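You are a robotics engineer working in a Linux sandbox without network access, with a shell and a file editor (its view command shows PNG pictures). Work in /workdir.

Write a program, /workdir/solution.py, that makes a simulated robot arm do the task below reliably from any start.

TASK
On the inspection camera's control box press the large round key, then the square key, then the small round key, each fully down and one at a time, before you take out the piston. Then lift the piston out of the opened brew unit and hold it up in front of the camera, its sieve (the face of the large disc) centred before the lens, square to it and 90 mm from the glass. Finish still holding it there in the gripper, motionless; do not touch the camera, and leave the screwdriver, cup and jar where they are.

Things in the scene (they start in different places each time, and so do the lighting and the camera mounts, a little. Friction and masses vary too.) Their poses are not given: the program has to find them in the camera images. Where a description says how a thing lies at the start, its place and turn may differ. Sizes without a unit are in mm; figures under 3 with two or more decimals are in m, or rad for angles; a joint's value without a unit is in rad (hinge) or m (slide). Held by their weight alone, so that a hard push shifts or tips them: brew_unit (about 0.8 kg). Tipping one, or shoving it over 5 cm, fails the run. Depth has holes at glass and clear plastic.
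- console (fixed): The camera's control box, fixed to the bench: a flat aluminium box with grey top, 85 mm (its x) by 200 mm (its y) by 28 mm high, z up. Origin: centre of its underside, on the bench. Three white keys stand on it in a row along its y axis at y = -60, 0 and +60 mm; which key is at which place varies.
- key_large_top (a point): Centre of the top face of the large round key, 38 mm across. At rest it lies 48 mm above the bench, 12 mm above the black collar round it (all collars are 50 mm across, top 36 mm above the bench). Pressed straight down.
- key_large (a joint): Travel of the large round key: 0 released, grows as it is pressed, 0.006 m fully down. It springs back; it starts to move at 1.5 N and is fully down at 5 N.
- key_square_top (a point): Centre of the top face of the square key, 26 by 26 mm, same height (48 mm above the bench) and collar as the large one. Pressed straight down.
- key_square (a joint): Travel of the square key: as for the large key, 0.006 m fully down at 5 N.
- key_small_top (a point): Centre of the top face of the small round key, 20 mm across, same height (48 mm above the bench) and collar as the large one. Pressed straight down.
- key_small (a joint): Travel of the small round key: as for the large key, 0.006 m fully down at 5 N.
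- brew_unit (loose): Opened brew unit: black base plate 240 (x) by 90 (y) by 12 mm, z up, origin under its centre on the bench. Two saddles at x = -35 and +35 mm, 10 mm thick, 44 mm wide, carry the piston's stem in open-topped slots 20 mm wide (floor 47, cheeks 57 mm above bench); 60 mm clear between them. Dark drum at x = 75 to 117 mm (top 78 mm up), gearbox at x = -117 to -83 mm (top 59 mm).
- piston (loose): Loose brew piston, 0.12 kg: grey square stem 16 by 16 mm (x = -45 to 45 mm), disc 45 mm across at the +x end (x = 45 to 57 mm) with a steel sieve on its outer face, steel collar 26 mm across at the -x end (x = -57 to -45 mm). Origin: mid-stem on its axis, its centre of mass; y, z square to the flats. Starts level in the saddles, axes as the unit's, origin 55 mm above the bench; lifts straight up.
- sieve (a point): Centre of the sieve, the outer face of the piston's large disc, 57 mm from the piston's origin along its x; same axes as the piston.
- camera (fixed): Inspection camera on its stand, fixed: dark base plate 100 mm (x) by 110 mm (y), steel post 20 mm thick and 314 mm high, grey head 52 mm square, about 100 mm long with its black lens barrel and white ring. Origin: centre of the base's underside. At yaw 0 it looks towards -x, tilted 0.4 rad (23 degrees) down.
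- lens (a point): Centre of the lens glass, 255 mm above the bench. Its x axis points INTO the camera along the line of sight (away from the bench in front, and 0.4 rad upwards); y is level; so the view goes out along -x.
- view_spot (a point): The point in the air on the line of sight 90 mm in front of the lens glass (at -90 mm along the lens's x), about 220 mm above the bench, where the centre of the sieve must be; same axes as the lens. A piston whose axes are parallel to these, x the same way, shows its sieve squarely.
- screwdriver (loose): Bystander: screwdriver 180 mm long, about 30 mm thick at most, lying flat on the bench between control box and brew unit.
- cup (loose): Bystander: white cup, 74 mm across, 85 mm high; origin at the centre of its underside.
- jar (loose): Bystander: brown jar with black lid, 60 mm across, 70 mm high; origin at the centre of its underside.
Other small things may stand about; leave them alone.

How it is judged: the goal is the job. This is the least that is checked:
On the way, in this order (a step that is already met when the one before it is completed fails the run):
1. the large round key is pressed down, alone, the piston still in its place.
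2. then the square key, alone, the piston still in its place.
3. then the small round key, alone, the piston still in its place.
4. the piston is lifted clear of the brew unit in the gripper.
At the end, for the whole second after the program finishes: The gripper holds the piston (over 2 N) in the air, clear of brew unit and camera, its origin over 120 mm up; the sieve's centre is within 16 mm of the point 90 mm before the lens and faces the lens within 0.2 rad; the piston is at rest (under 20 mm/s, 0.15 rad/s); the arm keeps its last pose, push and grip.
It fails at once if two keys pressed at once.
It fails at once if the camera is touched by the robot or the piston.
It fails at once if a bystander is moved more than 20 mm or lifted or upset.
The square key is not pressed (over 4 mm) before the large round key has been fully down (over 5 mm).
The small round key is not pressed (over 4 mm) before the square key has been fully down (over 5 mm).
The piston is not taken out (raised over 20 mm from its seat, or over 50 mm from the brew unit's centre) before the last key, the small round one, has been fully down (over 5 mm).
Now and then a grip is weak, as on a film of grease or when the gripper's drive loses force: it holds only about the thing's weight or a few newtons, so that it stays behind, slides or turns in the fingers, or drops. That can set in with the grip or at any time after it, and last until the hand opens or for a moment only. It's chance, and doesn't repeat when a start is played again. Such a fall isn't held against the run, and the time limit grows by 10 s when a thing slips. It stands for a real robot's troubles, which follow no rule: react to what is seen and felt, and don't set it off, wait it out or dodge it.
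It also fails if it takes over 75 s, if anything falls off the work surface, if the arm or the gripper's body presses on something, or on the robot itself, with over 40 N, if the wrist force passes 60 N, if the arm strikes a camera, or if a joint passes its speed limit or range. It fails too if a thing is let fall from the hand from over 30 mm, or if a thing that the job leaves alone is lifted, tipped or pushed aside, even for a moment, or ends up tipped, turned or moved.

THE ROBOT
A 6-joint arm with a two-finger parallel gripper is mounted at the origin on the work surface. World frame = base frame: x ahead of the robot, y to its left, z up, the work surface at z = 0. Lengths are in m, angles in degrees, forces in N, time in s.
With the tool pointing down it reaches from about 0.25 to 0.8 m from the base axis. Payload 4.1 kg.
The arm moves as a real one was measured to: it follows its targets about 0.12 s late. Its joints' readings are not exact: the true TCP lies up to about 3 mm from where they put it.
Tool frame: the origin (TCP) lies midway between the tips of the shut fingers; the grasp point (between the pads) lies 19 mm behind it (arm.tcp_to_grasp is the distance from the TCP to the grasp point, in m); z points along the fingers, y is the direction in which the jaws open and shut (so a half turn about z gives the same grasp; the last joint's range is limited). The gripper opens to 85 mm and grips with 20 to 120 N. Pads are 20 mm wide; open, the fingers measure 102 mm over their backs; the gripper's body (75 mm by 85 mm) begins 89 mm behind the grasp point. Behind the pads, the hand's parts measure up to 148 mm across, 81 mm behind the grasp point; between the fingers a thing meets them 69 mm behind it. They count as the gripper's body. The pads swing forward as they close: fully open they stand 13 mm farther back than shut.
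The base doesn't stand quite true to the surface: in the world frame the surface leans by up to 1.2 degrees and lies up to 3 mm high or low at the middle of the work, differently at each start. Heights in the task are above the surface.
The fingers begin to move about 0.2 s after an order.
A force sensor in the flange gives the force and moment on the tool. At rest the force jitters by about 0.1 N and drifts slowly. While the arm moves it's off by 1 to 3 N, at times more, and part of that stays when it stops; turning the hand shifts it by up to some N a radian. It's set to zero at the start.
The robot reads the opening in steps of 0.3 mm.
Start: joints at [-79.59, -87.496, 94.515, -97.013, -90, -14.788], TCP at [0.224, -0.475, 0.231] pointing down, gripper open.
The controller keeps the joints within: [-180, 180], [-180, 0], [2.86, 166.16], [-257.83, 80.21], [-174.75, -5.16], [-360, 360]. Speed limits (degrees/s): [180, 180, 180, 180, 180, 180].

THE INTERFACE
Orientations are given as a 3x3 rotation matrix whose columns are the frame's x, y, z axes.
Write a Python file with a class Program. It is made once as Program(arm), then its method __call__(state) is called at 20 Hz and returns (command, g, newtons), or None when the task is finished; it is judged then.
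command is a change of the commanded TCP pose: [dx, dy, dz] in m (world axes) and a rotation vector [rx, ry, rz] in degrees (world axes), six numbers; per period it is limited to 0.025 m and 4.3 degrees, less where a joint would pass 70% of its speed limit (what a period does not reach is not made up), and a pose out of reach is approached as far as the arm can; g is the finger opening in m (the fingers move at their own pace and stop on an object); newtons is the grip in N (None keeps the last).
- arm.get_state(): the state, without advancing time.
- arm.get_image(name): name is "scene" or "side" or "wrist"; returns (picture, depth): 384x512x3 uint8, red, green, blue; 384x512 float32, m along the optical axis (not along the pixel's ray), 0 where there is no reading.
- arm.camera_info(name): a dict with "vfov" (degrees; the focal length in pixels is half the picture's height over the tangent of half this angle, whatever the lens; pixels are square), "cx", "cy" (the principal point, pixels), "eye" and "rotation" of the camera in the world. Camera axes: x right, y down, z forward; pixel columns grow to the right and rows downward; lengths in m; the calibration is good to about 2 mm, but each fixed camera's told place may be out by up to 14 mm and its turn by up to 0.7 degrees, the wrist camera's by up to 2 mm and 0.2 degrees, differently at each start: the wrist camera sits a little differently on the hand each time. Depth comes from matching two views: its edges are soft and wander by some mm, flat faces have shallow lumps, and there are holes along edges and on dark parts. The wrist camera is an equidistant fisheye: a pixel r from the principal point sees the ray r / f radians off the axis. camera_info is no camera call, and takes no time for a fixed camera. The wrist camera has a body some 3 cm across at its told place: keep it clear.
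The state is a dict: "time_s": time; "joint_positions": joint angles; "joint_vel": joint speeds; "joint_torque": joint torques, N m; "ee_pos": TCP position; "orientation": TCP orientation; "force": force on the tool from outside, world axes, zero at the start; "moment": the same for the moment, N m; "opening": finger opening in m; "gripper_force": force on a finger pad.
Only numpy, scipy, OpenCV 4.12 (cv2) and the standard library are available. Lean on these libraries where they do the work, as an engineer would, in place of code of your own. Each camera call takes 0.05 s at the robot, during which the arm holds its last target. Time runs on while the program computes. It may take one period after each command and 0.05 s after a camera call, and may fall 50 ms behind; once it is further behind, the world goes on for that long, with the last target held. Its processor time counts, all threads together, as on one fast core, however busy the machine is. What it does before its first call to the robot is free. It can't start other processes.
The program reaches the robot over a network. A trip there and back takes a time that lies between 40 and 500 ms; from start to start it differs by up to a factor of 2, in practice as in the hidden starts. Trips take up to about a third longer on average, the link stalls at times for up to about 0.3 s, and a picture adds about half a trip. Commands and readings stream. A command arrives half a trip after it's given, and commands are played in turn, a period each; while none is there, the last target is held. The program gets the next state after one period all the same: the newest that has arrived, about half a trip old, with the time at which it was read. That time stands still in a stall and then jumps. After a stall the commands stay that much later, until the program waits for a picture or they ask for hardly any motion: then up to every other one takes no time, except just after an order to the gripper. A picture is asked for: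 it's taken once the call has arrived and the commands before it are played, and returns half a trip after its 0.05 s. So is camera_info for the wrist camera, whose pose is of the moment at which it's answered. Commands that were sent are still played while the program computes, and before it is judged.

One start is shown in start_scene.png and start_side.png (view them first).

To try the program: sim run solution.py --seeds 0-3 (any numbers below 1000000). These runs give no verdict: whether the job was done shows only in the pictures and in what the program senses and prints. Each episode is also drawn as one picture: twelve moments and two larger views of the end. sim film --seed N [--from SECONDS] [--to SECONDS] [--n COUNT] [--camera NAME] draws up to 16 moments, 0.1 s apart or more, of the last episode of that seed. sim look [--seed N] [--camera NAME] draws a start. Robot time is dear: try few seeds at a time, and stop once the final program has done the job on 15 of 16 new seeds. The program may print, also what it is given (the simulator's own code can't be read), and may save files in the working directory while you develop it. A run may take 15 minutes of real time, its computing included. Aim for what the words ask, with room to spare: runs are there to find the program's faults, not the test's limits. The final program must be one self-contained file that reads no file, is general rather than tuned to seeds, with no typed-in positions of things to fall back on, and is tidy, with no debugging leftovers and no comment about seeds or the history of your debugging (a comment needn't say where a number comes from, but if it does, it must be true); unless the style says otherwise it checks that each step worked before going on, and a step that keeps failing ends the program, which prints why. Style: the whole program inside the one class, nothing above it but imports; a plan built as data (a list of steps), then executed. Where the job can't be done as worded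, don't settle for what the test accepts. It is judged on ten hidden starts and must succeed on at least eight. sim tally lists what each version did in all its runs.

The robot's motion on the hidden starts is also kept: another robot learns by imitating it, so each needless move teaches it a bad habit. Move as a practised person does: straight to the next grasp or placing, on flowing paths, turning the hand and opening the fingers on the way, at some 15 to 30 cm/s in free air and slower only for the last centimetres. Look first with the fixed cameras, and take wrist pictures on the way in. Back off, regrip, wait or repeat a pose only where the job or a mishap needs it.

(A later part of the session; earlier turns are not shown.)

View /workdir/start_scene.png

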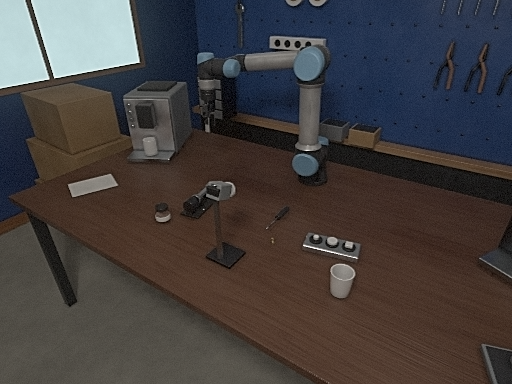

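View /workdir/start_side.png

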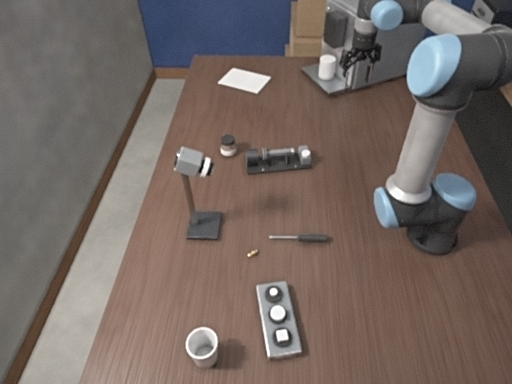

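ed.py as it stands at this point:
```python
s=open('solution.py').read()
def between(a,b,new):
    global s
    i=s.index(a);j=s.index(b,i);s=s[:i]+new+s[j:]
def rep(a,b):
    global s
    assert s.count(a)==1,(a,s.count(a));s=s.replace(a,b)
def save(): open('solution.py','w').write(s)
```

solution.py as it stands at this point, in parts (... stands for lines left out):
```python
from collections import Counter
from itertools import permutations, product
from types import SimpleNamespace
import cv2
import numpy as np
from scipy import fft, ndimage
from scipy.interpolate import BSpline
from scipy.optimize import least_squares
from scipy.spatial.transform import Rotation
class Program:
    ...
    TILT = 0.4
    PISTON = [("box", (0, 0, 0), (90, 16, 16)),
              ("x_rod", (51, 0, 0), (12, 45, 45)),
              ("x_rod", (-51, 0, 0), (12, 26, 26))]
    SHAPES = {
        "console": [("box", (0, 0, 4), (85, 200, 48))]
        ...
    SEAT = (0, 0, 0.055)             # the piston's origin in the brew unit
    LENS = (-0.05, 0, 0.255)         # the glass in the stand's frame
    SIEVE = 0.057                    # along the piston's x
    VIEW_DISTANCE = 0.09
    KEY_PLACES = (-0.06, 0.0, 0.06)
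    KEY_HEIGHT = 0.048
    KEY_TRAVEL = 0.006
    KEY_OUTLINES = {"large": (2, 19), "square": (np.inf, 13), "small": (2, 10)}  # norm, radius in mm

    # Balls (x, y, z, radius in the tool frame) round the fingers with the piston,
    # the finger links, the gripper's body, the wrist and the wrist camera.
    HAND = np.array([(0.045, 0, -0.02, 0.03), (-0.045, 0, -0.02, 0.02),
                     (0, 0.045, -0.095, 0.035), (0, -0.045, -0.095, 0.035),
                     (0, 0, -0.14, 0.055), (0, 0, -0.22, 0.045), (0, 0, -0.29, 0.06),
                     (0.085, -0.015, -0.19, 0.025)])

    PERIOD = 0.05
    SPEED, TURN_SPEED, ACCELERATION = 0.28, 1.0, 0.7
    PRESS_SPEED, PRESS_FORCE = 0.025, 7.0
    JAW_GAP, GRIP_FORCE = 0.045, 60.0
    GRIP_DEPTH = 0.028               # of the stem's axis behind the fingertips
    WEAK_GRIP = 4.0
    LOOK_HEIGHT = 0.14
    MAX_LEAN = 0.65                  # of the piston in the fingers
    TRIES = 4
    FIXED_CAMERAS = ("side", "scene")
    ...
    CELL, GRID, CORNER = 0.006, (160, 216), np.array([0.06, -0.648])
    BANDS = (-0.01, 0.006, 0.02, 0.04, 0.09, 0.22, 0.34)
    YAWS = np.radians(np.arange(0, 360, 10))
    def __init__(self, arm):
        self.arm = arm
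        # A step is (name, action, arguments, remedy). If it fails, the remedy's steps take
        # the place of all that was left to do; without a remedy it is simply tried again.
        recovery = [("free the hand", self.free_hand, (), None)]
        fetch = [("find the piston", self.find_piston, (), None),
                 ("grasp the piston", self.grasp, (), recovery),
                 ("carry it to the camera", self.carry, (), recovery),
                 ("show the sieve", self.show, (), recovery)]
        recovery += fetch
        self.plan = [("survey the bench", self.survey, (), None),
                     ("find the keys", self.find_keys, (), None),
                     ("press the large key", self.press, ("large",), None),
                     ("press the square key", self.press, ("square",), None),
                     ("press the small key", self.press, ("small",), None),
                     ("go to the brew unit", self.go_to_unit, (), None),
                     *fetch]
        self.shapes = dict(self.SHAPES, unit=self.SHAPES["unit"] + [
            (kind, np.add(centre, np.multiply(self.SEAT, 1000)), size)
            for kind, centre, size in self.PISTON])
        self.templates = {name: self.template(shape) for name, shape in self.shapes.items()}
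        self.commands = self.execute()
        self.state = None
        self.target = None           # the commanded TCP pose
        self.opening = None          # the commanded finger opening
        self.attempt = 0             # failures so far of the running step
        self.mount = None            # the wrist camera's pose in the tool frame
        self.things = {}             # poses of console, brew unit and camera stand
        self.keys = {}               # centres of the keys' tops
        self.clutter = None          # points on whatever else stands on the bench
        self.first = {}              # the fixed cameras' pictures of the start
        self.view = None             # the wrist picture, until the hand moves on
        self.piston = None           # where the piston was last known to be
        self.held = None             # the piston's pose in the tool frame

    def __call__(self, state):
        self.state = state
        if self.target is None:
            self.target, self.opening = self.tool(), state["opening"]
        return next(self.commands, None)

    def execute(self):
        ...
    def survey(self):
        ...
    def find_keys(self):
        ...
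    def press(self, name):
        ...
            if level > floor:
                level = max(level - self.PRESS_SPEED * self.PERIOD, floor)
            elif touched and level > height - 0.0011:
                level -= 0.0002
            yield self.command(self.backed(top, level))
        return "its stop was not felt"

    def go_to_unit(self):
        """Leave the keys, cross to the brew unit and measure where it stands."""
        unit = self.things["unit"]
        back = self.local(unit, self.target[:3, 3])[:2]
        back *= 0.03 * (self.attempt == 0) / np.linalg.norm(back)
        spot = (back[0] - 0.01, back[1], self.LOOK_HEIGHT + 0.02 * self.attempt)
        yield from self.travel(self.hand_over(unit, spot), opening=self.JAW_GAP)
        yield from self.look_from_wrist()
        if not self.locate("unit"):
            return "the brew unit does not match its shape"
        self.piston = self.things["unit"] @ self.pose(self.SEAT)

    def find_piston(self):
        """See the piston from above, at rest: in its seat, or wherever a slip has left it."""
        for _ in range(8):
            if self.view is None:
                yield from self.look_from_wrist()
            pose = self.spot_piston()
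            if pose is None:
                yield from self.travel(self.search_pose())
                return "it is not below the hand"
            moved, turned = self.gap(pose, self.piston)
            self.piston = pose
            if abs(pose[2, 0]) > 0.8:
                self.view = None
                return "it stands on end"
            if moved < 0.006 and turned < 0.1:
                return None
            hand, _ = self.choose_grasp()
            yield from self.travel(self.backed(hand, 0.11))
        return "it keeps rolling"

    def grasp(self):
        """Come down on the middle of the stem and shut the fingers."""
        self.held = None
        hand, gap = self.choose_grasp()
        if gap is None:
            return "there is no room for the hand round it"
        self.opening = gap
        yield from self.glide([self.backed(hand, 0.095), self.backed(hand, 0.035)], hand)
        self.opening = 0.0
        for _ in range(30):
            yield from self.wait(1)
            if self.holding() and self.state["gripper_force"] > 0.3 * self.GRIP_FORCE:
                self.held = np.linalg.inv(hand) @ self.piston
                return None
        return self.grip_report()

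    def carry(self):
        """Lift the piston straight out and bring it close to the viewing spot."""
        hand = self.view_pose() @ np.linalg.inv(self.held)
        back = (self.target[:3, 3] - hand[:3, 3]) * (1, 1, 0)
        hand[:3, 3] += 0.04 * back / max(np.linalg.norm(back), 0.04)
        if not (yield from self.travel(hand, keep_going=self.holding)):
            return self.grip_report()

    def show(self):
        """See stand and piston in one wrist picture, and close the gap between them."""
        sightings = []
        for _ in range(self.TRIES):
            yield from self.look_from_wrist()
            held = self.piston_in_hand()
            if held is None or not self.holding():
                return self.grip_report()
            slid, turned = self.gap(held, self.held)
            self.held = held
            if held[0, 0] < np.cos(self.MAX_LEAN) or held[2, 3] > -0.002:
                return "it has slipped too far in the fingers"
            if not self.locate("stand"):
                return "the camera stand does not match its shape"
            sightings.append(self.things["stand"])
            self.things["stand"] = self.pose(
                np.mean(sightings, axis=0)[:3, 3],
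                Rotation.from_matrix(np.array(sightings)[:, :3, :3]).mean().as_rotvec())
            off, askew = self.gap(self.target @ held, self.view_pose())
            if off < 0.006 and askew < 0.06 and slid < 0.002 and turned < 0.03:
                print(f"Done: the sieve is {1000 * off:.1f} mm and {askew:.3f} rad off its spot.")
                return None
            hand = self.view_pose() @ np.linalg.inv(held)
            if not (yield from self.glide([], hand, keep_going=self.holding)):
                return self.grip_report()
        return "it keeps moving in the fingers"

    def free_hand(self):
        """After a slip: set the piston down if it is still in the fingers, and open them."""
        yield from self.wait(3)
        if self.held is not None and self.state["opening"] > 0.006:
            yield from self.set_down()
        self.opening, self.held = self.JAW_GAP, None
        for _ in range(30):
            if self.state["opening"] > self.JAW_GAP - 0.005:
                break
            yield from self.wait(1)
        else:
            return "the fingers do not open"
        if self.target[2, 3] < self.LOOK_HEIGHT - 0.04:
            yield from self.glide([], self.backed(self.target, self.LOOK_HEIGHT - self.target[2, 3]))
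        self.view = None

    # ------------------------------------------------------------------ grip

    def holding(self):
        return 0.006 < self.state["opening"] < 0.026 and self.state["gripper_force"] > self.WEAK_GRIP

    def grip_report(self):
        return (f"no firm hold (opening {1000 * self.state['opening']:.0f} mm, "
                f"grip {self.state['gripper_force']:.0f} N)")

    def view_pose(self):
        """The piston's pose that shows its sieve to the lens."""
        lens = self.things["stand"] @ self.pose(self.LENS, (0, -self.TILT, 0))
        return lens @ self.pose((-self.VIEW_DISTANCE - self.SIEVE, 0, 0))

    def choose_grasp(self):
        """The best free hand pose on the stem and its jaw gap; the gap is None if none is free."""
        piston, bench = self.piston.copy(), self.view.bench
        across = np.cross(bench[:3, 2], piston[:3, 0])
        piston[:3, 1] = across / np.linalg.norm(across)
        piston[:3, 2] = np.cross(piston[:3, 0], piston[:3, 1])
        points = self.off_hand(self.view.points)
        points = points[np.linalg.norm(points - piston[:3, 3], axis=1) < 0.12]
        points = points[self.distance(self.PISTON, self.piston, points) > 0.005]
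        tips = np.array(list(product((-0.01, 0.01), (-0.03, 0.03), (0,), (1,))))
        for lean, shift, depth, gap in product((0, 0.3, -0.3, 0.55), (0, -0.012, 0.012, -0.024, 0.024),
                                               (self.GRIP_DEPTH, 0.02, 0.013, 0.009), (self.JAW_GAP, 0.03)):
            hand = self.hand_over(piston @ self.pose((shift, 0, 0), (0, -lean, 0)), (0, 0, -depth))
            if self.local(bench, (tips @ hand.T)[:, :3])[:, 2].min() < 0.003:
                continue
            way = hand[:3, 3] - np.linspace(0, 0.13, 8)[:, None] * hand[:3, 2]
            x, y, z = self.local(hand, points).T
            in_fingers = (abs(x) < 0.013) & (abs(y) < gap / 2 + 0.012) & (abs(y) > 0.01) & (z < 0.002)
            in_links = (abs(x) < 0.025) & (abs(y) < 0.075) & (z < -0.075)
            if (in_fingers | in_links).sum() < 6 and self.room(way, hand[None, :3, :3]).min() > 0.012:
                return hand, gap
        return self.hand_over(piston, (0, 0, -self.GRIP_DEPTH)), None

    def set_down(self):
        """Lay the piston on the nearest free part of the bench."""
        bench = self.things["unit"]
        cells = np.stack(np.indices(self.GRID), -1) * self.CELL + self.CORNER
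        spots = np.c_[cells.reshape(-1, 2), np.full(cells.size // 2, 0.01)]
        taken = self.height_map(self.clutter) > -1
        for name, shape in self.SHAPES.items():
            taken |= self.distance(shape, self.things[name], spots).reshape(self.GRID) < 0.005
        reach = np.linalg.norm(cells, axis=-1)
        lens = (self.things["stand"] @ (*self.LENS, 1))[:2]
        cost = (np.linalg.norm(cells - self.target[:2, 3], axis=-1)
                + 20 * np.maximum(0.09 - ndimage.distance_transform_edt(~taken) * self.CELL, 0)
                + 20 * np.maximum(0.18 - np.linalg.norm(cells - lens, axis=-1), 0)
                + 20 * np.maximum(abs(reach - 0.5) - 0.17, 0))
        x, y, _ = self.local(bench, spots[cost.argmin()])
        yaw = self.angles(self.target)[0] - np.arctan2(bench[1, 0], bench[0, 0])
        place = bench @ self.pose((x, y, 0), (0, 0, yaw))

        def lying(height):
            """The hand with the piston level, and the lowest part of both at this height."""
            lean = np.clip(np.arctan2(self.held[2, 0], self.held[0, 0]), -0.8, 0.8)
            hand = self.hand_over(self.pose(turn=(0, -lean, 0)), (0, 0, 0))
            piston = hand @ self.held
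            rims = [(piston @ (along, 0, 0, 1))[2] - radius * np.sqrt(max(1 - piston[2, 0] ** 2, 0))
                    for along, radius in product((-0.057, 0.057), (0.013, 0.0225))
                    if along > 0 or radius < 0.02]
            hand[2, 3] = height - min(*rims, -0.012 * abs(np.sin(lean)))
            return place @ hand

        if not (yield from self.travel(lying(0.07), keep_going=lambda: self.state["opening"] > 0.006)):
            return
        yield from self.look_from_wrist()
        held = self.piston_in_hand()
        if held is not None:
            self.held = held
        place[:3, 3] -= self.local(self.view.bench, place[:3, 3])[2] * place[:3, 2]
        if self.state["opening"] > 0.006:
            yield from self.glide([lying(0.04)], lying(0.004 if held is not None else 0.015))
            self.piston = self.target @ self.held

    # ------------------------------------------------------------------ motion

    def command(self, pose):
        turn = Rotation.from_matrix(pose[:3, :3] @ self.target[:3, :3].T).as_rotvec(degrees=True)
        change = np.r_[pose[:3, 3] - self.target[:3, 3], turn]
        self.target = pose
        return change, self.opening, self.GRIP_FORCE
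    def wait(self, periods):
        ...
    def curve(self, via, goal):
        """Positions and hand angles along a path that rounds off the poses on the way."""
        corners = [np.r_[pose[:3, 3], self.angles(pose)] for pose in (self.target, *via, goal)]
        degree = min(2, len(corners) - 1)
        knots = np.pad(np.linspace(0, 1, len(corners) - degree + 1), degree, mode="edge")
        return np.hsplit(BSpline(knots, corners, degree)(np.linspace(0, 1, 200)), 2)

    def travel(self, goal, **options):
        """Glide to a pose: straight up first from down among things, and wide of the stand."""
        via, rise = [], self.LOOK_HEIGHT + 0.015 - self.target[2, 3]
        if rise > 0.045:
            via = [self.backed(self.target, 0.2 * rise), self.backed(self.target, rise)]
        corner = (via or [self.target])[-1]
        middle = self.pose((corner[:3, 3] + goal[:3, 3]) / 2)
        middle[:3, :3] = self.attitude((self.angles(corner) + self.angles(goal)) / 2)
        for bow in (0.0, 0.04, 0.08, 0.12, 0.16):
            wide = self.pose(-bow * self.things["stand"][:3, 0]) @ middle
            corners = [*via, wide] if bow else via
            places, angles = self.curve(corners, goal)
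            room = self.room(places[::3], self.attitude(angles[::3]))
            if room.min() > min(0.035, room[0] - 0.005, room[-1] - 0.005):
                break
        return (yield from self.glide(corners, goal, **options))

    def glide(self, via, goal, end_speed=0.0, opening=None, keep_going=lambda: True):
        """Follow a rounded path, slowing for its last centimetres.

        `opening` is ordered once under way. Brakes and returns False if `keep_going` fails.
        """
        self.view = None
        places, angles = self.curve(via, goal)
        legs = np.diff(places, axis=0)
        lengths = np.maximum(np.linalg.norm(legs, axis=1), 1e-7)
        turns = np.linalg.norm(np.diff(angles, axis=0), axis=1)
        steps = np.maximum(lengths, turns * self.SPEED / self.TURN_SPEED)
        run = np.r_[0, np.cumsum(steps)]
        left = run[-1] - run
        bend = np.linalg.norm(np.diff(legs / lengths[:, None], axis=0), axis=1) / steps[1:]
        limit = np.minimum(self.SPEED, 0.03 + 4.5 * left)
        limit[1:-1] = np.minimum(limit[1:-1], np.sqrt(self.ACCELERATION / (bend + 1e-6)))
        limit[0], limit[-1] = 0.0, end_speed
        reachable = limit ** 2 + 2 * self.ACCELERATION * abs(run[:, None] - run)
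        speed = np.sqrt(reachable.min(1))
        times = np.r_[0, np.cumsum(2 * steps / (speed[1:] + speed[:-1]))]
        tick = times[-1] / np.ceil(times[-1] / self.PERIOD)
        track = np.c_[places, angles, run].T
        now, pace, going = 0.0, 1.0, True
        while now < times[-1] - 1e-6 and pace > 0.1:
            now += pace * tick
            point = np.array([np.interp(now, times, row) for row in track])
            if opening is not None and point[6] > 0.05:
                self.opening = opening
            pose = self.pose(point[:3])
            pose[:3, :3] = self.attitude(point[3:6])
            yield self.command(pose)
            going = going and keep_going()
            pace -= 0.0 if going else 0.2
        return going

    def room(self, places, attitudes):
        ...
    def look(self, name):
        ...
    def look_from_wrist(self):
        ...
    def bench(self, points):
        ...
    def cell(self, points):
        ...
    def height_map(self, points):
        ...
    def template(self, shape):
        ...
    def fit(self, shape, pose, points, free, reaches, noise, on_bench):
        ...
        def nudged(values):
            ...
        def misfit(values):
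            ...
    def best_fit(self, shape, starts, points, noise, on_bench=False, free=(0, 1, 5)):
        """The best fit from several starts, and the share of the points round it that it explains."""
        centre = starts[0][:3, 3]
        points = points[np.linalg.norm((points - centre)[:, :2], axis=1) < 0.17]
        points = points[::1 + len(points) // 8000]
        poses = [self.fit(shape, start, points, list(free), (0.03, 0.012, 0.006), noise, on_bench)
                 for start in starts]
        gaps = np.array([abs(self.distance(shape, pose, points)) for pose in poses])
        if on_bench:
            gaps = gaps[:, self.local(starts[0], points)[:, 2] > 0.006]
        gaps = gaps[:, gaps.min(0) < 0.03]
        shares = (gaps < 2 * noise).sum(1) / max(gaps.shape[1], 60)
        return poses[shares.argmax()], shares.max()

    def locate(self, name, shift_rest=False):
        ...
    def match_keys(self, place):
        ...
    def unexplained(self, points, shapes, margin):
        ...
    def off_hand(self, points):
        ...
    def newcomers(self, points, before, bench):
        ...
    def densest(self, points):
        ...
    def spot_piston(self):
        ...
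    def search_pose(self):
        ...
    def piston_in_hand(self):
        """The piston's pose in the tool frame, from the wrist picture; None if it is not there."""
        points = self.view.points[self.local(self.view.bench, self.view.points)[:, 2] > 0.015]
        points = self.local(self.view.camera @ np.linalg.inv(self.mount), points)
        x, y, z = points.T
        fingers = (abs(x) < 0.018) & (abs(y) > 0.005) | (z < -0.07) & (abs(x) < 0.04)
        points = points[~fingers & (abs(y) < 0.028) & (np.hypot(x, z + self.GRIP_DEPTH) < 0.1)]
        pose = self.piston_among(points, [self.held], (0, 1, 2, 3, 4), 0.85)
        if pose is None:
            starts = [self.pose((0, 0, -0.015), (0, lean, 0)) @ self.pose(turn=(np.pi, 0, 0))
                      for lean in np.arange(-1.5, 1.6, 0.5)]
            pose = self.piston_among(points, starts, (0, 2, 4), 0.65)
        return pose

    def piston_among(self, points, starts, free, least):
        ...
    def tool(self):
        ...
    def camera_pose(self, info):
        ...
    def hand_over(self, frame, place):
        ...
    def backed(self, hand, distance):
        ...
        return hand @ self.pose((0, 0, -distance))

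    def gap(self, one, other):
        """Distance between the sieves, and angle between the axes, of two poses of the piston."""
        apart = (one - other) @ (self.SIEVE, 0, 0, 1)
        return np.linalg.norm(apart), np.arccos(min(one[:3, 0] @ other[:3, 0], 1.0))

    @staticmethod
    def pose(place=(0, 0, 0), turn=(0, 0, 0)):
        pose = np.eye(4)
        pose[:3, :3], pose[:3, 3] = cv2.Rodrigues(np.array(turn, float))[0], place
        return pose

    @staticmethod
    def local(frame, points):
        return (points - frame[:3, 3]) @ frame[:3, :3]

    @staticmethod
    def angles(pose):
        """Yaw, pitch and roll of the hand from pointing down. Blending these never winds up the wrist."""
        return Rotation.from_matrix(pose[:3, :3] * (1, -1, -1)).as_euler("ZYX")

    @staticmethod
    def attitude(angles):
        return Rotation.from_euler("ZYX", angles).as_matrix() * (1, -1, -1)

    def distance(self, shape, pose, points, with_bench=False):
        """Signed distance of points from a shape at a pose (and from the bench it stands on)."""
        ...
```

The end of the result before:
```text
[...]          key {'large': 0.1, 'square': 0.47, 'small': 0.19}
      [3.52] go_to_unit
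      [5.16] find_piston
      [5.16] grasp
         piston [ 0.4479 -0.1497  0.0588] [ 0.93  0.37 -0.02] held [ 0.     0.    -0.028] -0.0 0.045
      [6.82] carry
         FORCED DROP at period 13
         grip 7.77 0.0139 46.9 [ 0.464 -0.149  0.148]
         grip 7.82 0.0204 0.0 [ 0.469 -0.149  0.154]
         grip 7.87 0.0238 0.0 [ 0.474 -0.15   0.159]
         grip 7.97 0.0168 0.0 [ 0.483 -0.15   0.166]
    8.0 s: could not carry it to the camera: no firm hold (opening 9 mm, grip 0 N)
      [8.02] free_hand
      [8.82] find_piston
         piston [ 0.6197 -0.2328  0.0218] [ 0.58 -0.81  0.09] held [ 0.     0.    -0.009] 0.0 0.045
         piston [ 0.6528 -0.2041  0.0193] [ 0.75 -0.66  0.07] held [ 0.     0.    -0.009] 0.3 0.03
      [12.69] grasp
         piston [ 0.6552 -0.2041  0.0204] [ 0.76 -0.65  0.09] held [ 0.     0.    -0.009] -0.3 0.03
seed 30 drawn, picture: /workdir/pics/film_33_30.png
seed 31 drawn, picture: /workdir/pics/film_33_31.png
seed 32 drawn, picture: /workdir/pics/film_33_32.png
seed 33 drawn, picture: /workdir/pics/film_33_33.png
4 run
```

```bash
cd /workdir; sim film --seed 33 --from 7.6 --to 13.3 --n 16 --camera side; python3 - <<'E'
import pickle,numpy as np,cv2
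from solution import Program
np.set_printoptions(precision=3,suppress=True)
d=pickle.load(open('data/r_1799216821709902550.pkl','rb'));P=Program(None)
ims=[]
for v in d['views'][4:]:
    print(v[:3],v[4][:3,3],np.degrees(P.angles(v[4])),v[6]['stand'][:3,3],v[6]['stand'][:3,0]);ims.append(v[3].picture[...,::-1])
    P.things=v[6];print(P.room(v[4][None,:3,3],v[4][None,:3,:3]))
cv2.imwrite('pics/c.png',np.hstack(ims))
E
```

View /workdir/pics/film_33_33.png

View /workdir/pics/c.png

```text
picture: /workdir/pics/part_1_33.png
('wrist', 'find_piston', 8.9167) [ 0.495 -0.15   0.172] [ 10.589 -19.815  -1.844] [ 0.71  -0.121  0.001] [ 0.987  0.161 -0.012]
[0.113]
('wrist', 'find_piston', 11.1083) [ 0.616 -0.224  0.122] [-54.511  -5.166  -0.868] [ 0.71  -0.121  0.001] [ 0.987  0.161 -0.012]
[0.024]
('wrist', 'find_piston', 12.5) [ 0.626 -0.179  0.113] [-41.211 -21.468  -0.764] [ 0.71  -0.121  0.001] [ 0.987  0.161 -0.012]
[0.019]
```

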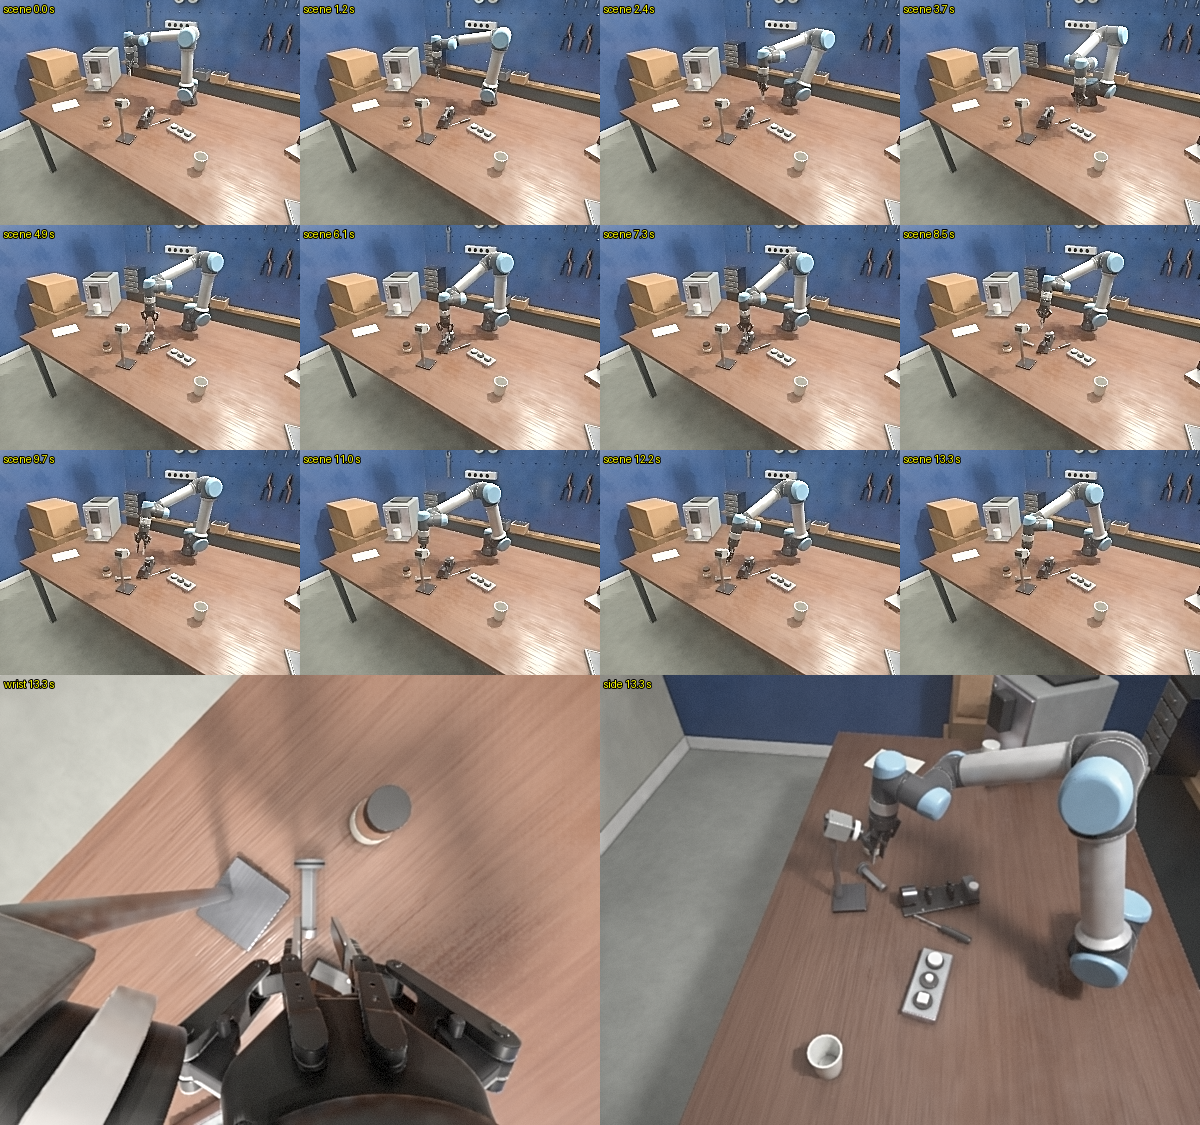

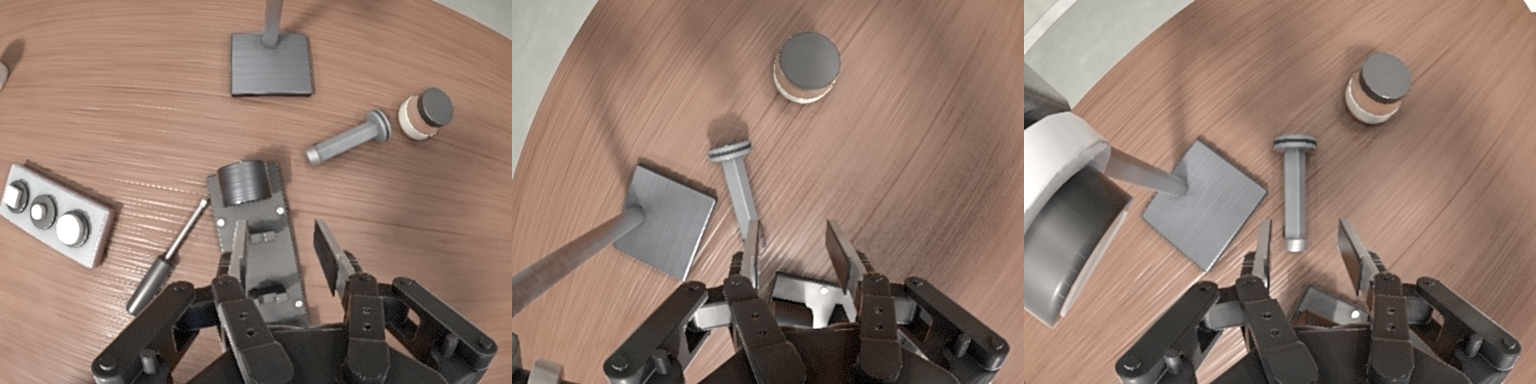

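```bash
cd /workdir; cat > e3.py <<'E'
from ed import *
between("    HAND = np.array(","    PERIOD =",'''    HAND = np.array([(0.045, 0, -0.025, 0.03), (-0.045, 0, -0.025, 0.02),
                     *[(0, y, z, 0.03) for y in (-0.045, 0, 0.045) for z in (-0.1, -0.125, -0.15)],
                     (0, 0, -0.15, 0.05), (0, 0, -0.185, 0.05), (0, 0, -0.22, 0.047),
                     (0, 0, -0.255, 0.047), (0, 0, -0.3, 0.06),
                     (0.05, -0.01, -0.195, 0.025), (0.085, -0.015, -0.19, 0.025)])
    # Ways to hold the hand over the stem, best first: (lean along it, lean across it).
    LEANS = ((0, 0), (0.3, 0), (-0.3, 0), (0, 0.25), (0, -0.25), (0.55, 0), (0.3, 0.25), (0.3, -0.25),
             (-0.3, 0.25), (-0.3, -0.25), (0.55, 0.25), (0.55, -0.25), (0, 0.4), (0, -0.4), (-0.55, 0))

''')
rep("""        self.held = None             # the piston's pose in the tool frame
""","""        self.held = None             # the piston's pose in the tool frame
        self.last_firm = -np.inf     # when the pads last pressed on something
""")
rep("""        return next(self.commands, None)""","""        if state["gripper_force"] > self.WEAK_GRIP:
            self.last_firm = state["time_s"]
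        return next(self.commands, None)""")
between("    def find_piston(self):","    def carry(self):",'''    def find_piston(self):
        """See the piston at rest: in its seat, or twice in the same place wherever a slip left it."""
        before = None
        for _ in range(8):
            if self.view is None:
                yield from self.look_from_wrist()
                self.locate("unit")
                self.locate("stand")
            pose = self.spot_piston()
            if pose is None:
                yield from self.travel(self.search_pose())
                return "it is not below the hand"
            self.piston = pose
            if abs(pose[2, 0]) > 0.8:
                self.view = None
                return "it stands on end"
            moved, turned = self.gap(pose, self.things["unit"] @ self.pose(self.SEAT))
            if moved < 0.008 and turned < 0.08:
                return None
            if before is not None and np.linalg.norm(pose[:3, 3] - before[:3, 3]) < 0.004:
                return None
            before, next_look = pose, self.state["time_s"] + 0.7
            hand, gap = self.choose_grasp()
            if gap is not None:
                yield from self.travel(self.backed(hand, 0.125))
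            while self.state["time_s"] < next_look:
                yield from self.wait(1)
            self.view = None
        return "it keeps rolling"

    def grasp(self):
        """Come down on the middle of the stem and shut the fingers."""
        hand, gap = self.choose_grasp()
        if gap is None:
            return "there is no room for the hand round it"
        self.opening = gap
        if not (yield from self.travel(hand, [self.backed(hand, 0.095), self.backed(hand, 0.035)])):
            return "the camera is in the way"
        for again in (False, True):
            if again and not (yield from self.open_fingers(gap)):
                break
            self.opening = 0.0
            for _ in range(25):
                yield from self.wait(1)
                if self.holding() and self.state["gripper_force"] > 0.3 * self.GRIP_FORCE:
                    self.held = self.unrolled(np.linalg.inv(hand) @ self.piston, (0, -1, 0))
                    return None
        return self.grip_report()

''')
rep("self.travel(hand, keep_going=self.holding)):\n            return self.grip_report()\n\n    def show","self.travel(hand, lift=True, keep_going=self.holding)):\n            return \"the camera is in the way\" if self.holding() else self.grip_report()\n\n    def show")
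rep("""            if off < 0.006 and askew < 0.06 and slid < 0.002 and turned < 0.03:
""","""            steady = slid < 0.002 and turned < 0.03 and self.state["gripper_force"] > self.WEAK_GRIP
            if steady and off < 0.006 and askew < 0.06:
""")
between("    def free_hand(self):","    def grip_report(self):",'''    def free_hand(self):
        """After a slip: set the piston down if it is still in the fingers, and open them."""
        if self.held is not None and self.state["opening"] > 0.006:
            yield from self.look_from_wrist()
            held = self.piston_in_hand()
            if held is not None or self.holding():
                self.held = self.held if held is None else held
                if not (yield from self.set_down()):
                    return "the camera is in the way"
        self.held = self.view = None
        if not (yield from self.open_fingers(self.JAW_GAP)):
            return "the fingers do not open"
        if self.target[2, 3] < self.LOOK_HEIGHT - 0.04:
            yield from self.glide([], self.backed(self.target, self.LOOK_HEIGHT - self.target[2, 3]))

    # ------------------------------------------------------------------ grip

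    def open_fingers(self, gap):
        self.opening = gap
        for _ in range(30):
            yield from self.wait(1)
            if self.state["opening"] > gap - 0.004:
                return True
        return False

    def holding(self):
        """The stem is between the pads, and they have not been slack for more than a moment."""
        return 0.006 < self.state["opening"] < 0.026 and self.state["time_s"] - self.last_firm < 0.5

''')
between("    def choose_grasp(self):","    def set_down(self):",'''    def choose_grasp(self):
        """The best free hand pose on the stem, and its jaw gap; (None, None) if none is free."""
        bench = self.view.bench
        piston = self.unrolled(self.piston, np.cross(bench[:3, 2], self.piston[:3, 0]))
        points = self.off_hand(self.view.points)
        points = points[np.linalg.norm(points - piston[:3, 3], axis=1) < 0.12]
        points = points[self.local(bench, points)[:, 2] > 0.005]
        points = points[self.distance(self.PISTON, self.piston, points) > 0.005]
        for margin, (along, across), shift in product((0.025, 0.012), self.LEANS,
                                                      (0, -0.012, 0.012, -0.024, 0.024)):
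            stem = piston @ self.pose((shift, 0, 0), (across, 0, 0)) @ self.pose(turn=(0, -along, 0))
            way = stem[:3, 3] + np.linspace(-0.02, 0.15, 10)[:, None] * stem[:3, 2]
            if self.room(way, self.hand_over(stem, (0, 0, 0))[None, :3, :3]).min() < margin:
                continue
            for depth, gap in product((self.GRIP_DEPTH, 0.02, 0.014, 0.012, 0.01, 0.007),
                                      (self.JAW_GAP, 0.032)):
                hand = self.hand_over(stem, (0, 0, -depth))
                tips = np.array(list(product((-0.01, 0.01), (-gap / 2 - 0.007, gap / 2 + 0.007), (0,))))
                lowest = self.local(bench, tips @ hand[:3, :3].T + hand[:3, 3])[:, 2].min()
                x, y, z = self.local(hand, points).T
                in_fingers = (abs(x) < 0.013) & (abs(y) < gap / 2 + 0.012) & (abs(y) > 0.01) & (z < 0.003)
                in_links = (abs(x) < 0.025) & (abs(y) < 0.075) & (z < -0.075)
                if lowest > 0.003 and (in_fingers | in_links).sum() < 6:
                    return hand, gap
        return None, None

''')
rep('''        """Lay the piston on the nearest free part of the bench."""''','''        """Lay the piston on the nearest free part of the bench; False if the way is barred."""''')
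rep("""                    for along, radius in product((-0.057, 0.057), (0.013, 0.0225))
                    if along > 0 or radius < 0.02]""","""                    for along, radius in ((-0.057, 0.013), (0.045, 0.0225), (0.057, 0.0225))]""")
between("        if not (yield from self.travel(lying(0.07)","    # ------------------------------------------------------------------ motion",'''        def still_there():
            return self.state["opening"] > 0.006

        if not (yield from self.travel(lying(0.08), [lying(0.13)], keep_going=still_there)):
            return not still_there()
        yield from self.look_from_wrist()
        held = self.piston_in_hand()
        self.held = self.held if held is None else held
        place[:3, 3] -= self.local(self.view.bench, place[:3, 3])[2] * place[:3, 2]
        if still_there():
            yield from self.glide([lying(0.04)], lying(0.015 if held is None else 0.004))
            self.piston = self.target @ self.held
        return True

''')
between("    def travel(self","    def glide(self",'''    def travel(self, goal, approach=(), lift=False, **options):
        """Glide to a pose: straight up first from down among things, and wide of the stand.

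        Returns False if it did not get there.
        """
        leave, rise = [], max(self.LOOK_HEIGHT + 0.015 - self.target[2, 3], 0.06)
        if lift or rise > 0.06:
            leave = [self.backed(self.target, 0.2 * rise), self.backed(self.target, rise)]
        one, other = [self.target, *leave][-1], [*approach, goal][0]
        middle = self.pose((one[:3, 3] + other[:3, 3]) / 2)
        middle[:3, :3] = self.attitude((self.angles(one) + self.angles(other)) / 2)
        for bow in np.arange(0, 0.3, 0.04):
            wide = [self.pose(-bow * self.things["stand"][:3, 0]) @ middle] if bow else []
            via = [*leave, *wide, *approach]
            places, angles = self.curve(via, goal)
            room = self.room(places, self.attitude(angles))
            ends = room[np.r_[:1 + 50 * bool(leave), -1 - 50 * bool(approach):0]].min()
            if room.min() > np.clip(ends - 0.006, 0.006, 0.03):
                return (yield from self.glide(via, goal, **options))
        return False

''')
rep("""            pose = self.piston_among(points, starts, (0, 2, 4), 0.65)
        return pose
""","""            pose = self.piston_among(points, starts, (0, 2, 4), 0.65)
        return None if pose is None else self.unrolled(pose, (0, -1, 0))
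""")
rep("""    @staticmethod
    def local(""","""    @staticmethod
    def unrolled(piston, y_axis):
        \"\"\"The piston's pose, turned about its own axis until its y is nearest to a direction.\"\"\"
        pose, z = piston.copy(), np.cross(piston[:3, 0], y_axis)
        pose[:3, 2] = z / np.linalg.norm(z)
        pose[:3, 1] = np.cross(pose[:3, 2], pose[:3, 0])
        return pose

    @staticmethod
    def local(""")
save()
E
python3 e3.py
sed -i "s/h,g=super().choose_grasp(); print(\(.*\))$/h,g=super().choose_grasp(); print(\1) if g else print('     no grasp',s.piston[:3,3],s.piston[:3,0])/" wrap.txt
cat > v9.py <<'E'
import pickle,numpy as np,time,glob
from solution import Program
np.set_printoptions(precision=3,suppress=True)
P=Program(None)
for f in sorted(glob.glob('data/r_17992168*')):
  d=pickle.load(open(f,'rb'));print(f);P.clutter=d['clutter'];P.mount=d['mount']
  for v in d['views']:
    if v[1]!='find_piston' or v[0]!='wrist':continue
    P.view=v[3];P.target=v[4];P.piston=v[5];P.things=dict(v[6]);t=time.process_time()
    o=[]
    for n in('unit','stand'):
        a=P.things[n];r=P.locate(n);o.append((r,(P.things[n]-a)[:3,3]*1e3,round(P.gap(a,P.things[n])[1],3)))
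    P.piston=P.spot_piston();h,g=P.choose_grasp()
    print(o,P.piston[:3,3],None if h is None else (np.degrees(P.angles(h)),g,(np.linalg.inv(h)@P.piston)[:3,3],P.room(h[None,:3,3],h[None,:3,:3])),round(time.process_time()-t,2))
E
OMP_NUM_THREADS=1 python3 v9.py
```

```text
data/r_1799216820388256714.pkl
[(True, array([ 0.323, -2.644,  1.383]), np.float64(0.002)), (True, array([ 1.436, -1.015,  1.861]), np.float64(0.074))] [0.558 0.04  0.023] (array([ 7.676, -5.223, -0.329]), 0.045, array([ 0.   ,  0.   , -0.012]), array([0.053])) 0.28
[(True, array([ 2.255, -0.451, -0.272]), np.float64(0.008)), (True, array([2.972, 0.651, 0.563]), np.float64(0.066))] [0.559 0.04  0.022] (array([ 7.88 , -5.484, -0.054]), 0.045, array([ 0.   ,  0.   , -0.012]), array([0.054])) 0.07
data/r_1799216820630777022.pkl
[(True, array([ 1.556, -1.122,  1.414]), np.float64(0.003)), (True, array([-2.114,  0.532, -0.407]), np.float64(0.049))] [ 0.527 -0.142  0.02 ] (array([ 0.646, -6.22 ,  0.03 ]), 0.045, array([ 0.   ,  0.   , -0.012]), array([0.114])) 0.17
[(True, array([ 2.693, -0.584,  0.482]), np.float64(0.005)), (True, array([-1.334,  1.501, -0.555]), np.float64(0.061))] [ 0.529 -0.141  0.02 ] (array([ 0.575, -6.117,  0.125]), 0.045, array([ 0.   ,  0.   , -0.012]), array([0.114])) 0.07
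data/r_1799216821094437365.pkl
[(True, array([-2.792, -3.579, -0.709]), np.float64(0.003)), (True, array([7.148, 2.402, 0.152]), np.float64(0.012))] [0.526 0.136 0.016] (array([-20.96 ,  -6.295,  -0.206]), 0.045, array([-0.   , -0.   , -0.012]), array([0.132])) 0.18
[(True, array([-3.929, -3.432, -0.481]), np.float64(0.003)), (False, array([0., 0., 0.]), np.float64(0.0))] [0.525 0.136 0.016] (array([-21.38 ,  -6.115,  -0.053]), 0.045, array([ 0.   ,  0.   , -0.012]), array([0.127])) 0.07
data/r_1799216821709902550.pkl
[(True, array([ 0.029, -2.385,  1.47 ]), np.float64(0.003)), (True, array([3.69 , 2.125, 1.693]), np.float64(0.039))] [ 0.62  -0.233  0.022] (array([-54.511,  -5.166,  -0.868]), 0.045, array([-0.024,  0.   , -0.014]), array([0.044])) 0.24
[(True, array([-3.099, -5.455, -0.108]), np.float64(0.013)), (True, array([ 1.145, -2.832,  0.021]), np.float64(0.036))] [ 0.653 -0.204  0.019] (array([-41.653,  12.906,  -0.729]), 0.032, array([-0.011, -0.   , -0.008]), array([0.029])) 0.24
[(True, array([-2.426, -6.272,  1.001]), np.float64(0.003)), (True, array([ 2.074, -1.518,  0.793]), np.float64(0.037))] [ 0.655 -0.204  0.02 ] (array([-36.594,  11.615,  13.587]), 0.032, array([-0.011,  0.   , -0.003]), array([0.033])) 0.11
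```

```bash
cd /workdir; cat > e4.py <<'E'
from ed import *
rep("max(gaps.shape[1], 60)","max(gaps.shape[1], 300 if on_bench else 60)")
save()
E
python3 e4.py; . ./mk.sh
cat > hook_turn.txt <<'E'
        if s.step=='go_to_unit' and not hasattr(s,'bias'):
            s.bias=True; cg=s.choose_grasp
            def once():
                s.choose_grasp=cg; h,g=cg(); return h@s.pose((np.random.default_rng().choice([-.012,.012]),0,0)),g
            s.choose_grasp=once
        if s.step=='carry' and not s.dropped:
            if not hasattr(s,'when'):
                q=np.random.default_rng(); s.when=int(q.integers(12,20)); s.dur=int(q.integers(*RANGE)); s.gg=q.uniform(0.0138,0.0152); print('     LOOSEN at period',s.when,s.dur,s.gg)
            if s.when<=s.n<s.when+s.dur: r=(r[0],s.gg,20)
            if s.n==s.when+s.dur: s.dropped=True
E
mk hook_turn.txt "(6,12)"; sim run devdrop.py --seeds 33-36 | grep -v " key "
```

```text
seed 33: ran (11.56 s, 0.12 s of it while the program computed)
  peaks (forces smoothed over 0.04 s; joint_speed as a share of its limit): {'wrist_N': 10.52, 'joint_speed': 0.41}
  printed:
    data/r_1799217044423546081.pkl
      [0.00] survey
      [0.00] find_keys
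      [3.51] go_to_unit
      [5.16] find_piston
      [5.16] grasp
         piston [ 0.4485 -0.1495  0.0588] [ 0.93  0.38 -0.02] held [ 0.     0.    -0.028] -0.0 0.045
      [6.81] carry
         LOOSEN at period 17 9 0.01464799081840766
         grip 7.96 0.0147 28.9 [ 0.475 -0.152  0.164]
      [8.21] show
         in hand (array([ 11. ,   1.3, -27.2]), array([ 1.   ,  0.   , -0.002]))
         grip 8.59 0.0134 61.2 [ 0.49  -0.152  0.17 ]
         grip 8.64 0.0155 15.4 [ 0.49  -0.152  0.17 ]
         grip 8.79 0.0126 65.9 [ 0.493 -0.152  0.17 ]
         in hand (array([  7.8,   1. , -22.5]), array([0.997, 0.   , 0.08 ]))
         in hand (array([  8. ,   1.1, -22.4]), array([0.997, 0.   , 0.078]))
    Done: the sieve is 0.9 mm and 0.003 rad off its spot.
    shares [0.96, 0.91, 0.97, 0.97, 0.98, 1.0, 1.0, 1.0, 1.0, 1.0, 1.0, 1.0]
seed 34: ran (11.84 s, 0.23 s of it while the program computed)
  peaks (forces smoothed over 0.04 s; joint_speed as a share of its limit): {'wrist_N': 5.72, 'joint_speed': 0.22}
  printed:
    data/r_1799217044527787055.pkl
      [0.00] survey
      [0.00] find_keys
      [2.62] go_to_unit
      [5.73] find_piston
      [5.73] grasp
         piston [0.4785 0.3676 0.0573] [ 0.88  0.48 -0.01] held [ 0.    -0.    -0.028] -0.0 0.045
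      [7.29] carry
         LOOSEN at period 17 9 0.013991918563070492
         grip 8.38 0.0139 44.2 [0.482 0.307 0.146]
         grip 8.84 0.0134 59.8 [0.507 0.203 0.163]
      [9.24] show
         in hand (array([ 10.1,   0.2, -27.2]), array([ 1.   ,  0.   , -0.003]))
         in hand (array([ 10. ,   0.2, -27.2]), array([ 1.   ,  0.   , -0.001]))
    Done: the sieve is 2.0 mm and 0.009 rad off its spot.
    shares [0.94, 0.95, 0.98, 0.97, 0.99, 1.0, 1.0, 1.0, 1.0, 1.0]
seed 35: ran (12.57 s, 0.34 s of it while the program computed)
  peaks (forces smoothed over 0.04 s; joint_speed as a share of its limit): {'wrist_N': 6.77, 'joint_speed': 0.39}
  printed:
    data/r_1799217044484428869.pkl
      [0.00] survey
      [0.00] find_keys
      [3.55] go_to_unit
      [5.88] find_piston
      [5.88] grasp
         piston [ 0.5392 -0.328   0.0535] [ 0.8  0.6 -0. ] held [-0.     0.    -0.028] -0.0 0.045
      [7.49] carry
         LOOSEN at period 12 11 0.01453897377968596
         grip 8.34 0.0147 33.1 [ 0.531 -0.328  0.115]
         grip 8.89 0.0134 61.8 [ 0.552 -0.2    0.152]
      [9.99] show
         in hand (array([ 11.3,   1.3, -27.6]), array([ 1.   ,  0.   , -0.003]))
         in hand (array([ 11.3,   1.4, -27.6]), array([ 1.   ,  0.   , -0.001]))
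    Done: the sieve is 0.8 mm and 0.005 rad off its spot.
    shares [0.95, 0.89, 0.96, 0.98, 1.0, 1.0, 1.0, 0.99, 1.0, 1.0]
seed 36: ran (11.71 s, 0.28 s of it while the program computed)
  peaks (forces smoothed over 0.04 s; joint_speed as a share of its limit): {'wrist_N': 5.17, 'joint_speed': 0.22}
  printed:
    data/r_1799217044499200403.pkl
      [0.00] survey
      [0.00] find_keys
      [2.32] go_to_unit
      [5.24] find_piston
      [5.24] grasp
         piston [0.4748 0.2973 0.0576] [ 0.91  0.41 -0.01] held [ 0.    -0.    -0.028] 0.0 0.045
      [7.05] carry
         LOOSEN at period 19 11 0.014419243863851412
         grip 8.35 0.0144 38.6 [0.509 0.223 0.154]
         grip 8.90 0.0134 62.0 [0.545 0.092 0.176]
      [9.05] show
         in hand (array([-13.2,   1.7, -27.5]), array([ 1.   ,  0.   , -0.001]))
         in hand (array([-13.2,   1.9, -27.4]), array([ 1.   ,  0.   , -0.002]))
    Done: the sieve is 0.5 mm and 0.006 rad off its spot.
    shares [0.93, 0.95, 0.98, 0.98, 0.99, 1.0, 1.0, 1.0, 1.0, 1.0]
seed 33 drawn, picture: /workdir/pics/film_37_33.png
seed 34 drawn, picture: /workdir/pics/film_37_34.png
seed 35 drawn, picture: /workdir/pics/film_37_35.png
seed 36 drawn, picture: /workdir/pics/film_37_36.png
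4 run
```

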